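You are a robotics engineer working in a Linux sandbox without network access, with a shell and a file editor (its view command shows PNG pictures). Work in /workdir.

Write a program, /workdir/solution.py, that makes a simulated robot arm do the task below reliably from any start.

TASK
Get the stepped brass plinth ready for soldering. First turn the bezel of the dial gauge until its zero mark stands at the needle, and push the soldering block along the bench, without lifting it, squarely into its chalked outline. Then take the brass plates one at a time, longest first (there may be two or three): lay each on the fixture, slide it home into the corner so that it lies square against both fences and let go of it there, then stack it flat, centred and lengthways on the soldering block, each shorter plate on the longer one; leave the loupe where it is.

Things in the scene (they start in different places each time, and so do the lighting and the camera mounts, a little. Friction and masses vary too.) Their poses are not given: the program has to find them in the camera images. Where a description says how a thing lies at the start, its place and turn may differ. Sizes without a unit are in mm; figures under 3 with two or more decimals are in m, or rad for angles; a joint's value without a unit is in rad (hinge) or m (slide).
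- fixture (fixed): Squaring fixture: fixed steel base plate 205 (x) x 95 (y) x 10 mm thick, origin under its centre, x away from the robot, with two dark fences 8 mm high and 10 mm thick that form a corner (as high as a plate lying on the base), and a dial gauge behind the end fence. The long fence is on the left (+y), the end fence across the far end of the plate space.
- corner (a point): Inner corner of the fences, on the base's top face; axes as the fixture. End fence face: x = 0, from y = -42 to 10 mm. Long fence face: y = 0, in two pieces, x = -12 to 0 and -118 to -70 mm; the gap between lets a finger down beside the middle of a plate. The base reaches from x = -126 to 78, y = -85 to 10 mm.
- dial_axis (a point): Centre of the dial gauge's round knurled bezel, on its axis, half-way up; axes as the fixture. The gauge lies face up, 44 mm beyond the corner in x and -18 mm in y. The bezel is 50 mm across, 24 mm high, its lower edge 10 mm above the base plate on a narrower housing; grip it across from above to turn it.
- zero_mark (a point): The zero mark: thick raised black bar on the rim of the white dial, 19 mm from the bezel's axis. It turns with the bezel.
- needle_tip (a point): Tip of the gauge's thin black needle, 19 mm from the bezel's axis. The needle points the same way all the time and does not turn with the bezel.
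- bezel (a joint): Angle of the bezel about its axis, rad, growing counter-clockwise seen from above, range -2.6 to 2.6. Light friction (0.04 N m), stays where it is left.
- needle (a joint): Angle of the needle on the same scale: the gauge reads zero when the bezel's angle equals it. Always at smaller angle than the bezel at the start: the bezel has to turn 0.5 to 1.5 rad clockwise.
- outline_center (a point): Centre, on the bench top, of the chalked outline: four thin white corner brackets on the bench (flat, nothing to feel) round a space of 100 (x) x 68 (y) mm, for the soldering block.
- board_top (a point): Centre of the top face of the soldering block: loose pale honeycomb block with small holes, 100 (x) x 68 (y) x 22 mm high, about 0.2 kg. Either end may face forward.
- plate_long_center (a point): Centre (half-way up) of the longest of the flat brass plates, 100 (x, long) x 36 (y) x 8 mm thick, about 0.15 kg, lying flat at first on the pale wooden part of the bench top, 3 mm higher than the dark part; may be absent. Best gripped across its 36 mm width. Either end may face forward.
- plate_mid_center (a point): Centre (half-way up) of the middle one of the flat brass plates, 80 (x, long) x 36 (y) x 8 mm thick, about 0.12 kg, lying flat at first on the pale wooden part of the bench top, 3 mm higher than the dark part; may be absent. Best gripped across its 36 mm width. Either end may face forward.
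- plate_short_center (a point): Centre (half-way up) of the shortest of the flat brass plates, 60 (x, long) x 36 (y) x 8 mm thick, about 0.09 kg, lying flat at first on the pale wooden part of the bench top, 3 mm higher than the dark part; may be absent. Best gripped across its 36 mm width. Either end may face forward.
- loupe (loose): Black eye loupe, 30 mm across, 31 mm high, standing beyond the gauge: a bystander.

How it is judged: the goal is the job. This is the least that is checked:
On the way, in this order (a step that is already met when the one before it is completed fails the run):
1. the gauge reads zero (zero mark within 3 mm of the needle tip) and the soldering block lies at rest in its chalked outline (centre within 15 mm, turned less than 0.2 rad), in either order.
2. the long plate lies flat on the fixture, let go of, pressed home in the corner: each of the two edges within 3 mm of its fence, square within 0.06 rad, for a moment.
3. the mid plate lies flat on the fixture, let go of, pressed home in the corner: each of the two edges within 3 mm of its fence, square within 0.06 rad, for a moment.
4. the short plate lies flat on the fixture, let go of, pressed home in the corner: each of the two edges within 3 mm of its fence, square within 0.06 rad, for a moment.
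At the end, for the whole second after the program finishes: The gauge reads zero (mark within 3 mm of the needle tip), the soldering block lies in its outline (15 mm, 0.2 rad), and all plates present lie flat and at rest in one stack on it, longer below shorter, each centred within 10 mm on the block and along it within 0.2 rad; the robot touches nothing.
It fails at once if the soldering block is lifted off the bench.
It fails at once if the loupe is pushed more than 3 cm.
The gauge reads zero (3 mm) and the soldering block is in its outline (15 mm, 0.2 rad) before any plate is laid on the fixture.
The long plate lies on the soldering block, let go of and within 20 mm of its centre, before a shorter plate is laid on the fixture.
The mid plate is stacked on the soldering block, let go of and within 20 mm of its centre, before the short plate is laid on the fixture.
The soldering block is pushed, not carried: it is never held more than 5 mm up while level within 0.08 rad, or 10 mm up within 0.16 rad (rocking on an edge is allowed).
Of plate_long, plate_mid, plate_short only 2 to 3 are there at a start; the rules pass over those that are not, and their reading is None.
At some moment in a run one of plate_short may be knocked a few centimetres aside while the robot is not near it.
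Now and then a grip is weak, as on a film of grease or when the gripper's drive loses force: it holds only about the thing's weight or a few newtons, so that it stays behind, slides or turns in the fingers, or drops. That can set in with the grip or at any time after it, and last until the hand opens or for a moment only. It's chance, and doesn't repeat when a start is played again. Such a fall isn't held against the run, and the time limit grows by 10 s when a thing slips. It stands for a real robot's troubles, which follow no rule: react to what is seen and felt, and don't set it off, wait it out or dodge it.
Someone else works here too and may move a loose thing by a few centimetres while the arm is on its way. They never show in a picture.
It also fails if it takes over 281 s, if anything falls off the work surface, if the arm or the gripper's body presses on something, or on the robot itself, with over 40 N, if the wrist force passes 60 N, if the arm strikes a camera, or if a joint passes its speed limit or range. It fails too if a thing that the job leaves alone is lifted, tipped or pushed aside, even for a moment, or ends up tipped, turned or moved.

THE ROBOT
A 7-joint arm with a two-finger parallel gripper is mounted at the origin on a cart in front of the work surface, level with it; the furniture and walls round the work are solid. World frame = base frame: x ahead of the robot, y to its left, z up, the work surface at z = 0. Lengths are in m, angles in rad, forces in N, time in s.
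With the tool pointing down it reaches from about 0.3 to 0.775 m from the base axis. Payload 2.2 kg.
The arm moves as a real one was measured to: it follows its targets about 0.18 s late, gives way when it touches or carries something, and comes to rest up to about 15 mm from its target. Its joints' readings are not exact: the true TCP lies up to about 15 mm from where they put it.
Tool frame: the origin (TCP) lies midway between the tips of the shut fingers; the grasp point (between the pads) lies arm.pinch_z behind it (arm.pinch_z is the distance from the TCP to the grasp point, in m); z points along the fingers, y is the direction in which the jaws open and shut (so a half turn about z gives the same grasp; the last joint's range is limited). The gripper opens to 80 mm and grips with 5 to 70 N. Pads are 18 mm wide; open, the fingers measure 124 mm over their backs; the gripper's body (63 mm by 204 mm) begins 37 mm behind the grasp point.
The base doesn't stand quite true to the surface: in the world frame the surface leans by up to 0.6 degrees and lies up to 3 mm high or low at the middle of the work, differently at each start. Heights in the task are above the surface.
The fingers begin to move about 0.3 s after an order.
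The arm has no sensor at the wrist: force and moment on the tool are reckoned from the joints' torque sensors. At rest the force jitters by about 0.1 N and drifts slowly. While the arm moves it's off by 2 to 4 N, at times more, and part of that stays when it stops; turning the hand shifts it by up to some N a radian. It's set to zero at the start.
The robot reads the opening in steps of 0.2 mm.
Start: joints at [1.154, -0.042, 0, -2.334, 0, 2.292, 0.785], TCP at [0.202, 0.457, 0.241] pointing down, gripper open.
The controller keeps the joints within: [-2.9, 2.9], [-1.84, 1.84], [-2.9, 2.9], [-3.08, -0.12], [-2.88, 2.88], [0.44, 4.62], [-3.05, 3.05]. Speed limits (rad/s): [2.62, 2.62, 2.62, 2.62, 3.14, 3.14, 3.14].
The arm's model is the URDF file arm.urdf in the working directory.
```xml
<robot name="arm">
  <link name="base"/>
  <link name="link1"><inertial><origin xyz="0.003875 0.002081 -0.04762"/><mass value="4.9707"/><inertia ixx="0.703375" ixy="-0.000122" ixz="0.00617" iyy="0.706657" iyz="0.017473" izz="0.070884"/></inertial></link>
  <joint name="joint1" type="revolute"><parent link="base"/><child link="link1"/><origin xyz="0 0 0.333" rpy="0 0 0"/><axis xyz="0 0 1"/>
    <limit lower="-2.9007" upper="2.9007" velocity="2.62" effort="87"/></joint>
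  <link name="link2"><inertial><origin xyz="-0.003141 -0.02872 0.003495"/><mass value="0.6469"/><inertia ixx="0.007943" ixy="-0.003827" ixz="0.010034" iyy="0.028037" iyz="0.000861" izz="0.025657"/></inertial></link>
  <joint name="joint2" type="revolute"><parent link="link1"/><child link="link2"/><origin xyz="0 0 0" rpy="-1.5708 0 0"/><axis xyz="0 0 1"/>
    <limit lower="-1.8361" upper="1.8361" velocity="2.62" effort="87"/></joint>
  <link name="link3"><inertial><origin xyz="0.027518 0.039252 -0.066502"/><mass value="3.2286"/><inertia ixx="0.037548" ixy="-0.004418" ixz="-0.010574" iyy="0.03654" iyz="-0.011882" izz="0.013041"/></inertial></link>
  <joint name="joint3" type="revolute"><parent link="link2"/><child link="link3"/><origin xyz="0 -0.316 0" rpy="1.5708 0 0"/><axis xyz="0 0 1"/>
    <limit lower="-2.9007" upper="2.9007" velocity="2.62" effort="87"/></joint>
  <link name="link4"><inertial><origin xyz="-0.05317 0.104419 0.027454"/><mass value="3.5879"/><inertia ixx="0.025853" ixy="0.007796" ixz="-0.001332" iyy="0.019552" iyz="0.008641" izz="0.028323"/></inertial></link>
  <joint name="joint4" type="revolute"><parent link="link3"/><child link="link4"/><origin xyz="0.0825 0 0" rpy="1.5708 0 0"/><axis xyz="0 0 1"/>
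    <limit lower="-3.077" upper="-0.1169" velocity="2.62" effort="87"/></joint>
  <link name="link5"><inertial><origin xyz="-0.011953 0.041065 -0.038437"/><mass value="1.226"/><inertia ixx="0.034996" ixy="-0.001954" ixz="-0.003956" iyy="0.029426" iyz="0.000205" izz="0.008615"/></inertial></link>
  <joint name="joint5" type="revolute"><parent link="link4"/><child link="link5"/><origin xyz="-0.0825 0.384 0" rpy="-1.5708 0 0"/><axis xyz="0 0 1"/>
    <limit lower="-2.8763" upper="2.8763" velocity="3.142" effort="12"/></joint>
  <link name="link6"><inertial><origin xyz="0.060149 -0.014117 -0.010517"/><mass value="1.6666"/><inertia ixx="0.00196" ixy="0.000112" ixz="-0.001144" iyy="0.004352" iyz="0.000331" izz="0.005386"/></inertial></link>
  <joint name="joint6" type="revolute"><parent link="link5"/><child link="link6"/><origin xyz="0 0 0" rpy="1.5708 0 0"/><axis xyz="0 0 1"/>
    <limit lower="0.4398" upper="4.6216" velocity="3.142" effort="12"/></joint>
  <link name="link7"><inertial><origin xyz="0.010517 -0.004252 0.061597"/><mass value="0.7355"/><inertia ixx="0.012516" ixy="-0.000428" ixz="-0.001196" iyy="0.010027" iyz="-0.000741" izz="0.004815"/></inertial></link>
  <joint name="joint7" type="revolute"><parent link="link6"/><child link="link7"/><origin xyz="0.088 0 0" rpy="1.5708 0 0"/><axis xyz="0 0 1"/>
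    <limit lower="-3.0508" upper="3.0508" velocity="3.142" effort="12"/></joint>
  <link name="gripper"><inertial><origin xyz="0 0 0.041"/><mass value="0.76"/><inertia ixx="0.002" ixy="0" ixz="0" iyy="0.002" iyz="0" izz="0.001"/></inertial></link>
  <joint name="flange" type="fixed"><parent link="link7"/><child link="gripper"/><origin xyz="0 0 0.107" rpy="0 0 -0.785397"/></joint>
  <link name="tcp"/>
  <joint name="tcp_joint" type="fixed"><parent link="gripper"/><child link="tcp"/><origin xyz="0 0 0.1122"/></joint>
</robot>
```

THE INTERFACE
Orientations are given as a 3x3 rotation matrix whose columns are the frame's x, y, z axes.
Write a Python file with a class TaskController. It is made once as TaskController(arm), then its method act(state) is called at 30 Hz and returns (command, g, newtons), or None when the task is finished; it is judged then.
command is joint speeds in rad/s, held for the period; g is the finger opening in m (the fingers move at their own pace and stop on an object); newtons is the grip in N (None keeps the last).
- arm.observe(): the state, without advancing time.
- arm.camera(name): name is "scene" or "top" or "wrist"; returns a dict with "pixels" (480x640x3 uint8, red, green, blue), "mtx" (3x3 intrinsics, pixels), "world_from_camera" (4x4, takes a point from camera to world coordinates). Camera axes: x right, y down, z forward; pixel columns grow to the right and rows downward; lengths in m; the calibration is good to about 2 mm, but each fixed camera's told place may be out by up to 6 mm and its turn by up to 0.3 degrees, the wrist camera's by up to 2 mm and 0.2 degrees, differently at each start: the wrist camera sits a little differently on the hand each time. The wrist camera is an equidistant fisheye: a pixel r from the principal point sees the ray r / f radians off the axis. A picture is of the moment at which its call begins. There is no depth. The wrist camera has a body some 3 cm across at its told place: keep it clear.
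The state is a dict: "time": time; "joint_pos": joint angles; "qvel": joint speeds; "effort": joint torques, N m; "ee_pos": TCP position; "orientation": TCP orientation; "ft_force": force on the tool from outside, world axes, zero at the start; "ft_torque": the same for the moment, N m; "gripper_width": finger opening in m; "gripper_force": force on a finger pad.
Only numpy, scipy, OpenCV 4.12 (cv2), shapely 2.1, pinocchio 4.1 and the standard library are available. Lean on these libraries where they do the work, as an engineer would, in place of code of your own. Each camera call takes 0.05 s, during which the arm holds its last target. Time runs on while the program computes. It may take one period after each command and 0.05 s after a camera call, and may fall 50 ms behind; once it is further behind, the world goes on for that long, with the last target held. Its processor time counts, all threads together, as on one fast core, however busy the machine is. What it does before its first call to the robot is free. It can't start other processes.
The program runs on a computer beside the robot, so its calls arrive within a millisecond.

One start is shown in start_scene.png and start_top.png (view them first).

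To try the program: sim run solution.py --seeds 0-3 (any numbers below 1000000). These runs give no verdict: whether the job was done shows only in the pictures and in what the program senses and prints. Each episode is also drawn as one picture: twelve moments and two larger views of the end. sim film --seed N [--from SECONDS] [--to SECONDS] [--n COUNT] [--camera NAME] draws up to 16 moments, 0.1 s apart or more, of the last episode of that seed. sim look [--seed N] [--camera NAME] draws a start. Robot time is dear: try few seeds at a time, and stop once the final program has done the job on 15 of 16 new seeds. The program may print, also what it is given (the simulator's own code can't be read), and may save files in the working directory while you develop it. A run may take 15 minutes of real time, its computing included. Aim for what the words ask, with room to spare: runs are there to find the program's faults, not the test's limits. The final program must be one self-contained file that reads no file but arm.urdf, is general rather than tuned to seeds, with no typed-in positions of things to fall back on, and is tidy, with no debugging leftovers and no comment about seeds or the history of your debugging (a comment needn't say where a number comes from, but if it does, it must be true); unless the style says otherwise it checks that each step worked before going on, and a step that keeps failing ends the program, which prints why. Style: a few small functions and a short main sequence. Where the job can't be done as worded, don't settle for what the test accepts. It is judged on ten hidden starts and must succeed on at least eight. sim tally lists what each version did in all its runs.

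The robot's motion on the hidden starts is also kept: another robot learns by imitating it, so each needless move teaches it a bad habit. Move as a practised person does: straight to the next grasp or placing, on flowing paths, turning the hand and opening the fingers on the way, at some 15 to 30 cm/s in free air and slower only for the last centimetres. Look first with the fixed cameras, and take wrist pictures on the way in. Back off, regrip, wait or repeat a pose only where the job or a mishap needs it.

View /workdir/start_scene.png

View /workdir/start_top.png

```bash
cd /workdir; ls -la; sim --help; sim run --help; sim look --help; sim film --help; nproc; python3 -c "import cv2,pinocchio,scipy;print(cv2.__version__)"; python3 -c "import matplotlib"
```

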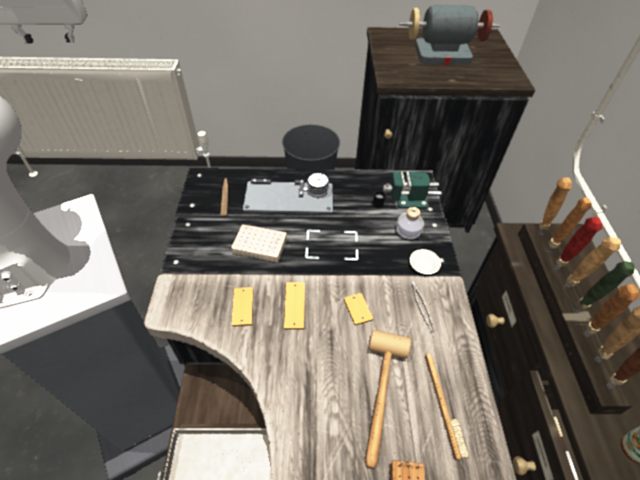

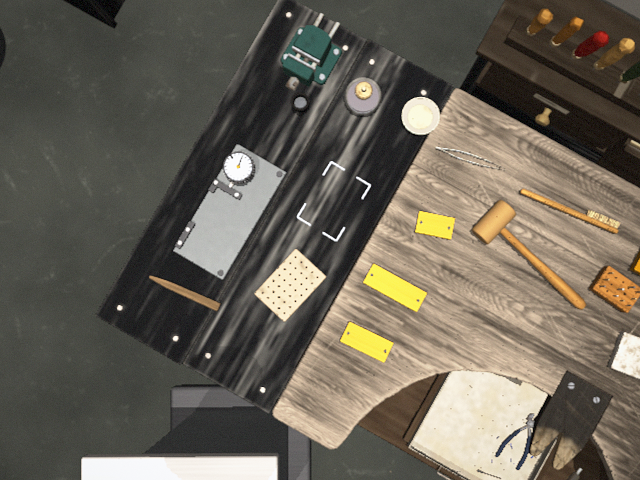

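```text
total 952
drwxr-xr-x  3 agent agent   4096 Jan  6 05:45 .
drwxr-xr-x 23 root  root    4096 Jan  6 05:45 ..
-rw-r--r--  1 agent agent   3568 Jan  1  1970 arm.urdf
drwxr-xr-x  2 agent agent   4096 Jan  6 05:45 pics
-rw-r--r--  1 agent agent 381786 Jan  1  1970 start_scene.png
-rw-r--r--  1 agent agent 569770 Jan  1  1970 start_top.png
usage: sim [-h] {run,look,film,tally} ...

positional arguments:
  {run,look,film,tally}

options:
  -h, --help            show this help message and exit
usage: sim run [-h] [--seeds SEEDS] [--film] program

positional arguments:
  program

options:
  -h, --help     show this help message and exit
  --seeds SEEDS
  --film
usage: sim look [-h] [--seed SEED] [--camera CAMERA]

options:
  -h, --help       show this help message and exit
  --seed SEED
  --camera CAMERA
usage: sim film [-h] [--seed SEED] [--from START] [--to STOP] [--n N]
                [--camera CAMERA]

options:
  -h, --help       show this help message and exit
  --seed SEED
  --from START
  --to STOP
  --n N
  --camera CAMERA
4
4.12.0
Traceback (most recent call last):
  File "<string>", line 1, in <module>
    import matplotlib
ModuleNotFoundError: No module named 'matplotlib'
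```

```bash
cd /workdir; for s in 1 2 3 4 5 6; do sim look --seed $s --camera top; done; sim look --seed 1 --camera wrist; ls pics; sim tally
```

```text
picture: /workdir/pics/look_1.png
picture: /workdir/pics/look_2.png
picture: /workdir/pics/look_3.png
picture: /workdir/pics/look_4.png
picture: /workdir/pics/look_5.png
picture: /workdir/pics/look_6.png
picture: /workdir/pics/look_7.png
look_1.png
look_2.png
look_3.png
look_4.png
look_5.png
look_6.png
look_7.png
no runs yet
```

```bash
cd /workdir; python3 -c "
import cv2,numpy as np
I=[cv2.imread(f'pics/look_{i}.png') for i in range(1,7)]
print(I[0].shape)
cv2.imwrite('m.png',np.vstack([np.hstack(I[:3]),np.hstack(I[3:])]))"
```

View /workdir/m.png

View /workdir/pics/look_7.png

```text
(480, 640, 3)
```

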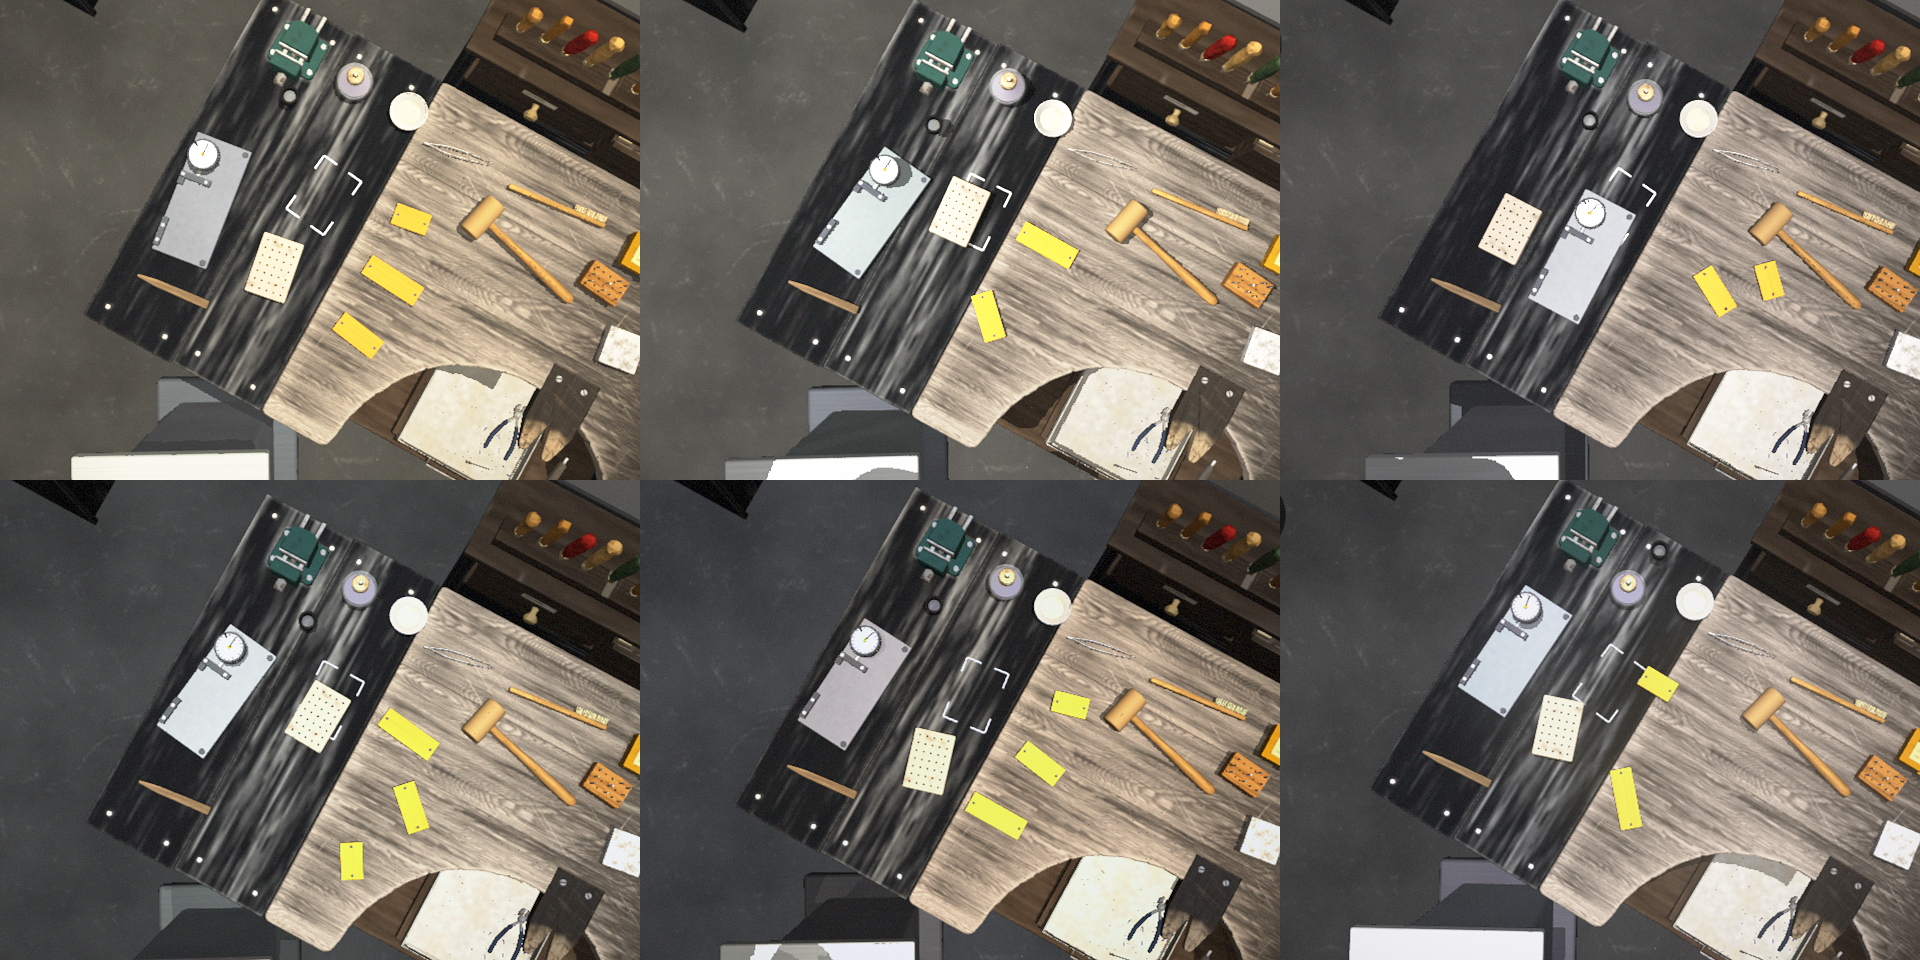

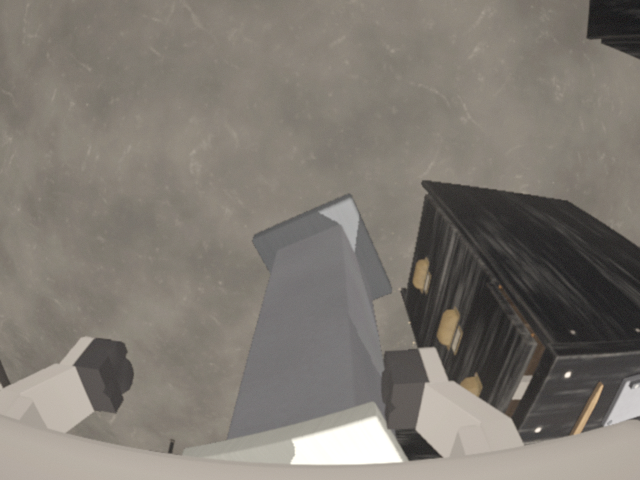

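```bash
cd /workdir; for s in $(seq 7 30); do sim look --seed $s --camera top >/dev/null; done; ls pics | wc -l; python3 -c "
import cv2,numpy as np
I=[cv2.imread(f'pics/look_{i}.png')[20:440,80:520] for i in range(8,32)]
for i,a in enumerate(I): I[i]=cv2.putText(a.copy(),str(i+7),(10,30),0,1,(0,255,0),2)
cv2.imwrite('m.png',np.vstack([np.hstack(I[k:k+4]) for k in (0,4,8)]))
cv2.imwrite('m2.png',np.vstack([np.hstack(I[k:k+4]) for k in (12,16,20)]))
cv2.imwrite('m3.png',cv2.resize(cv2.imread('pics/look_3.png')[130:350,170:420],None,fx=4,fy=4,interpolation=cv2.INTER_CUBIC))"
```

View /workdir/m.png

View /workdir/m2.png

View /workdir/m3.png

```text
31
```

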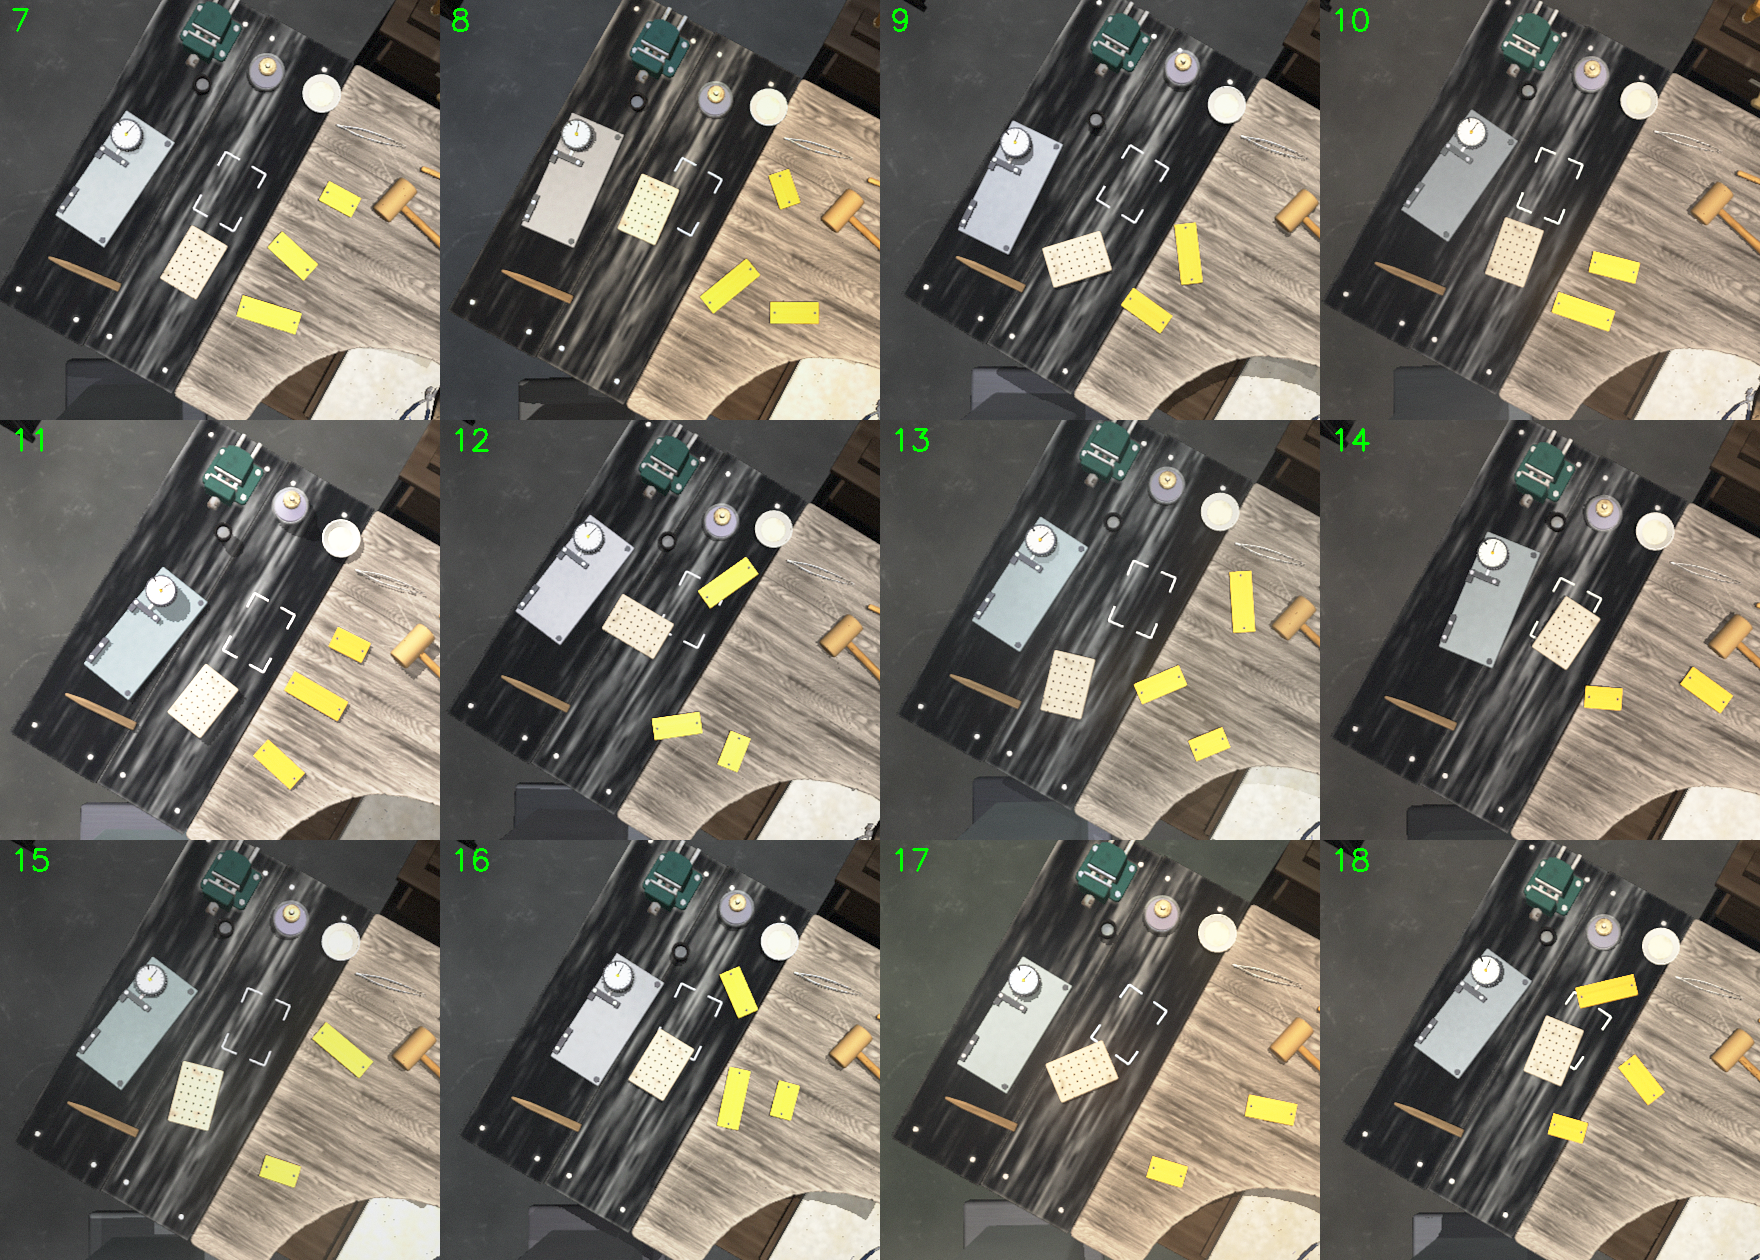

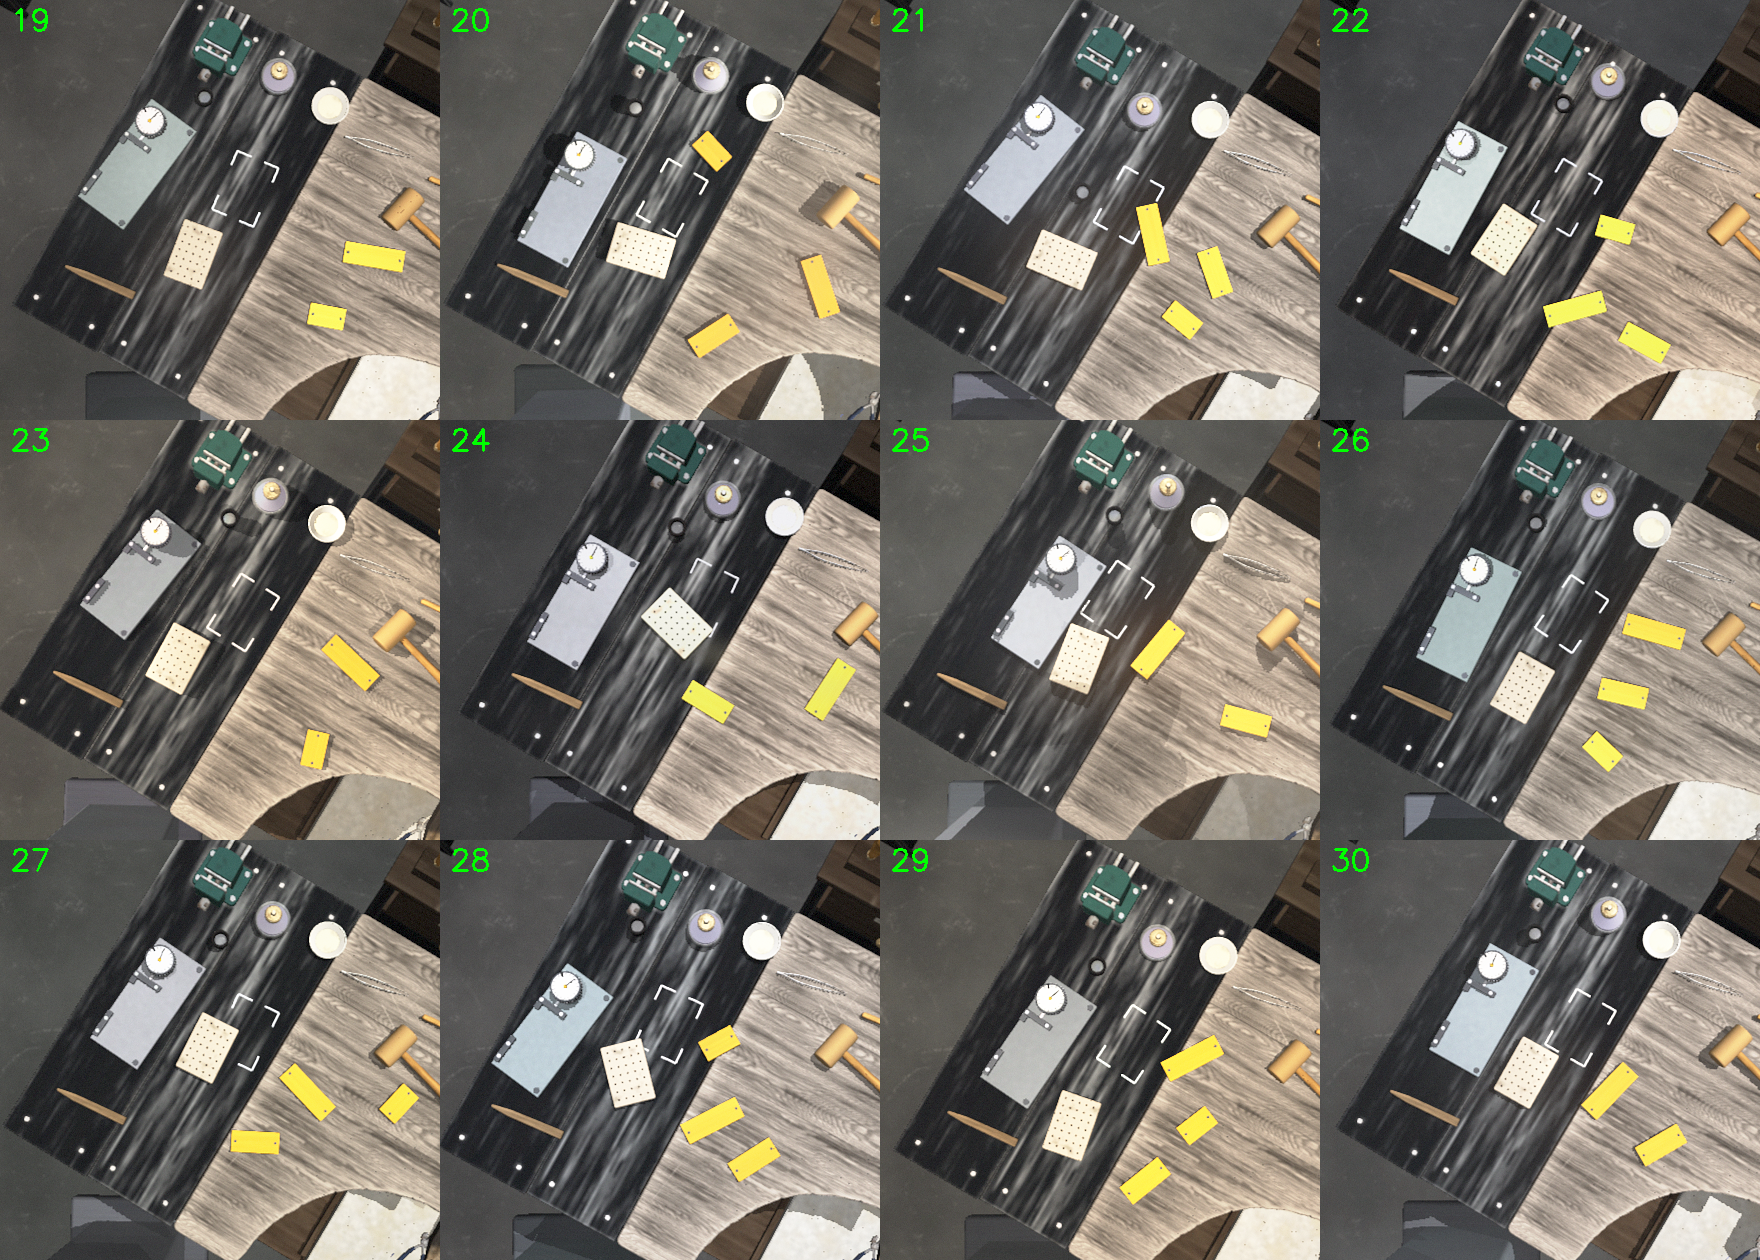

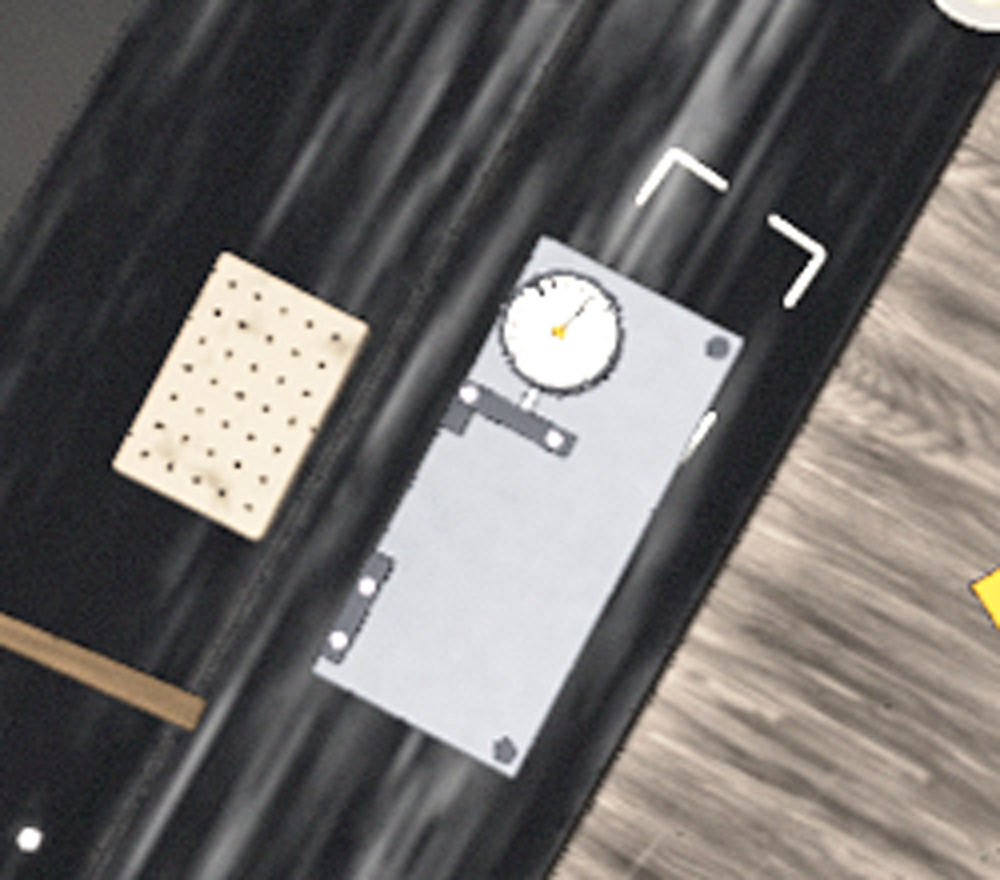

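```bash
mkdir -p /workdir/dev && cd /workdir && cat > dev/probe0.py <<'E'
import numpy as np, pickle
np.set_printoptions(precision=4,suppress=True)
class TaskController:
    def __init__(s,arm):
        s.arm=arm
        print([a for a in dir(arm) if not a.startswith('_')], arm.pinch_z)
    def act(s,st):
        print(st)
        T=np.eye(4);T[:3,:3]=st['orientation'];T[:3,3]=st['ee_pos']
        d={}
        for n in('top','scene','wrist'):
            c=s.arm.camera(n);d[n]=c;print(n,c['mtx'],c['world_from_camera'],sep='\n')
        print(np.linalg.inv(T)@c['world_from_camera'])
        pickle.dump(d,open('dev/cam0.pkl','wb'))
        return None
E
sim run dev/probe0.py --seeds 1; ls dev
```

```text
seed 1: ran (1.45 s)
  peaks (forces smoothed over 0.04 s; joint_speed as a share of its limit): {'wrist_N': 0.05, 'joint_speed': 0.0}
  printed:
    ['PlanningError', 'camera', 'observe', 'pinch_z'] 0.0088
    {'time': 0.0, 'joint_pos': array([ 1.1539, -0.0406,  0.0001, -2.335 ,  0.    ,  2.2924,  0.7854]), 'qvel': array([-0.002 ,  0.0001,  0.0024,  0.0013,  0.0011,  0.0019,  0.0014]), 'effort': array([ -0.2139, -26.9484,  -0.2403,  20.9181,   0.4743,   2.3258,
             0.0199]), 'ee_pos': array([0.2022, 0.4568, 0.2403]), 'orientation': array([[ 0.4048,  0.9144, -0.0008],
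           [ 0.9144, -0.4048, -0.0019],
           [-0.002 ,  0.    , -1.    ]]), 'ft_force': array([0., 0., 0.]), 'ft_torque': array([ 0.0022, -0.0051,  0.0015]), 'gripper_force': 0.0, 'gripper_width': 0.080541}
    top
    [[836.5829   0.     329.9527]
     [  0.     836.5829 235.7929]
     [  0.       0.       1.    ]]
    [[-0.0193 -0.9994  0.0276  0.4572]
     [-0.9998  0.0191 -0.0071 -0.2496]
     [ 0.0066 -0.0277 -0.9996  1.3672]
     [ 0.      0.      0.      1.    ]]
    scene
    [[427.0913   0.     320.0054]
     [  0.     427.0913 236.1577]
     [  0.       0.       1.    ]]
    [[ 0.8481 -0.4015  0.3458  0.2424]
     [-0.5298 -0.6315  0.5662 -0.7291]
     [-0.009  -0.6634 -0.7482  0.6909]
     [ 0.      0.      0.      1.    ]]
    wrist
    [[397.6133   0.     324.1989]
     [  0.     397.6133 232.1896]
     [  0.       0.       1.    ]]
    [[ 0.914  -0.3794 -0.1436  0.2526]
     [-0.4057 -0.8548 -0.3237  0.5173]
     [ 0.      0.3541 -0.9352  0.3322]
     [ 0.      0.      0.      1.    ]]
    [[-0.001  -0.9359 -0.3522  0.0755]
     [ 1.     -0.0009 -0.0003  0.0216]
     [-0.     -0.3522  0.9359 -0.0921]
     [ 0.      0.      0.      1.    ]]
1 run
cam0.pkl
probe0.py
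```

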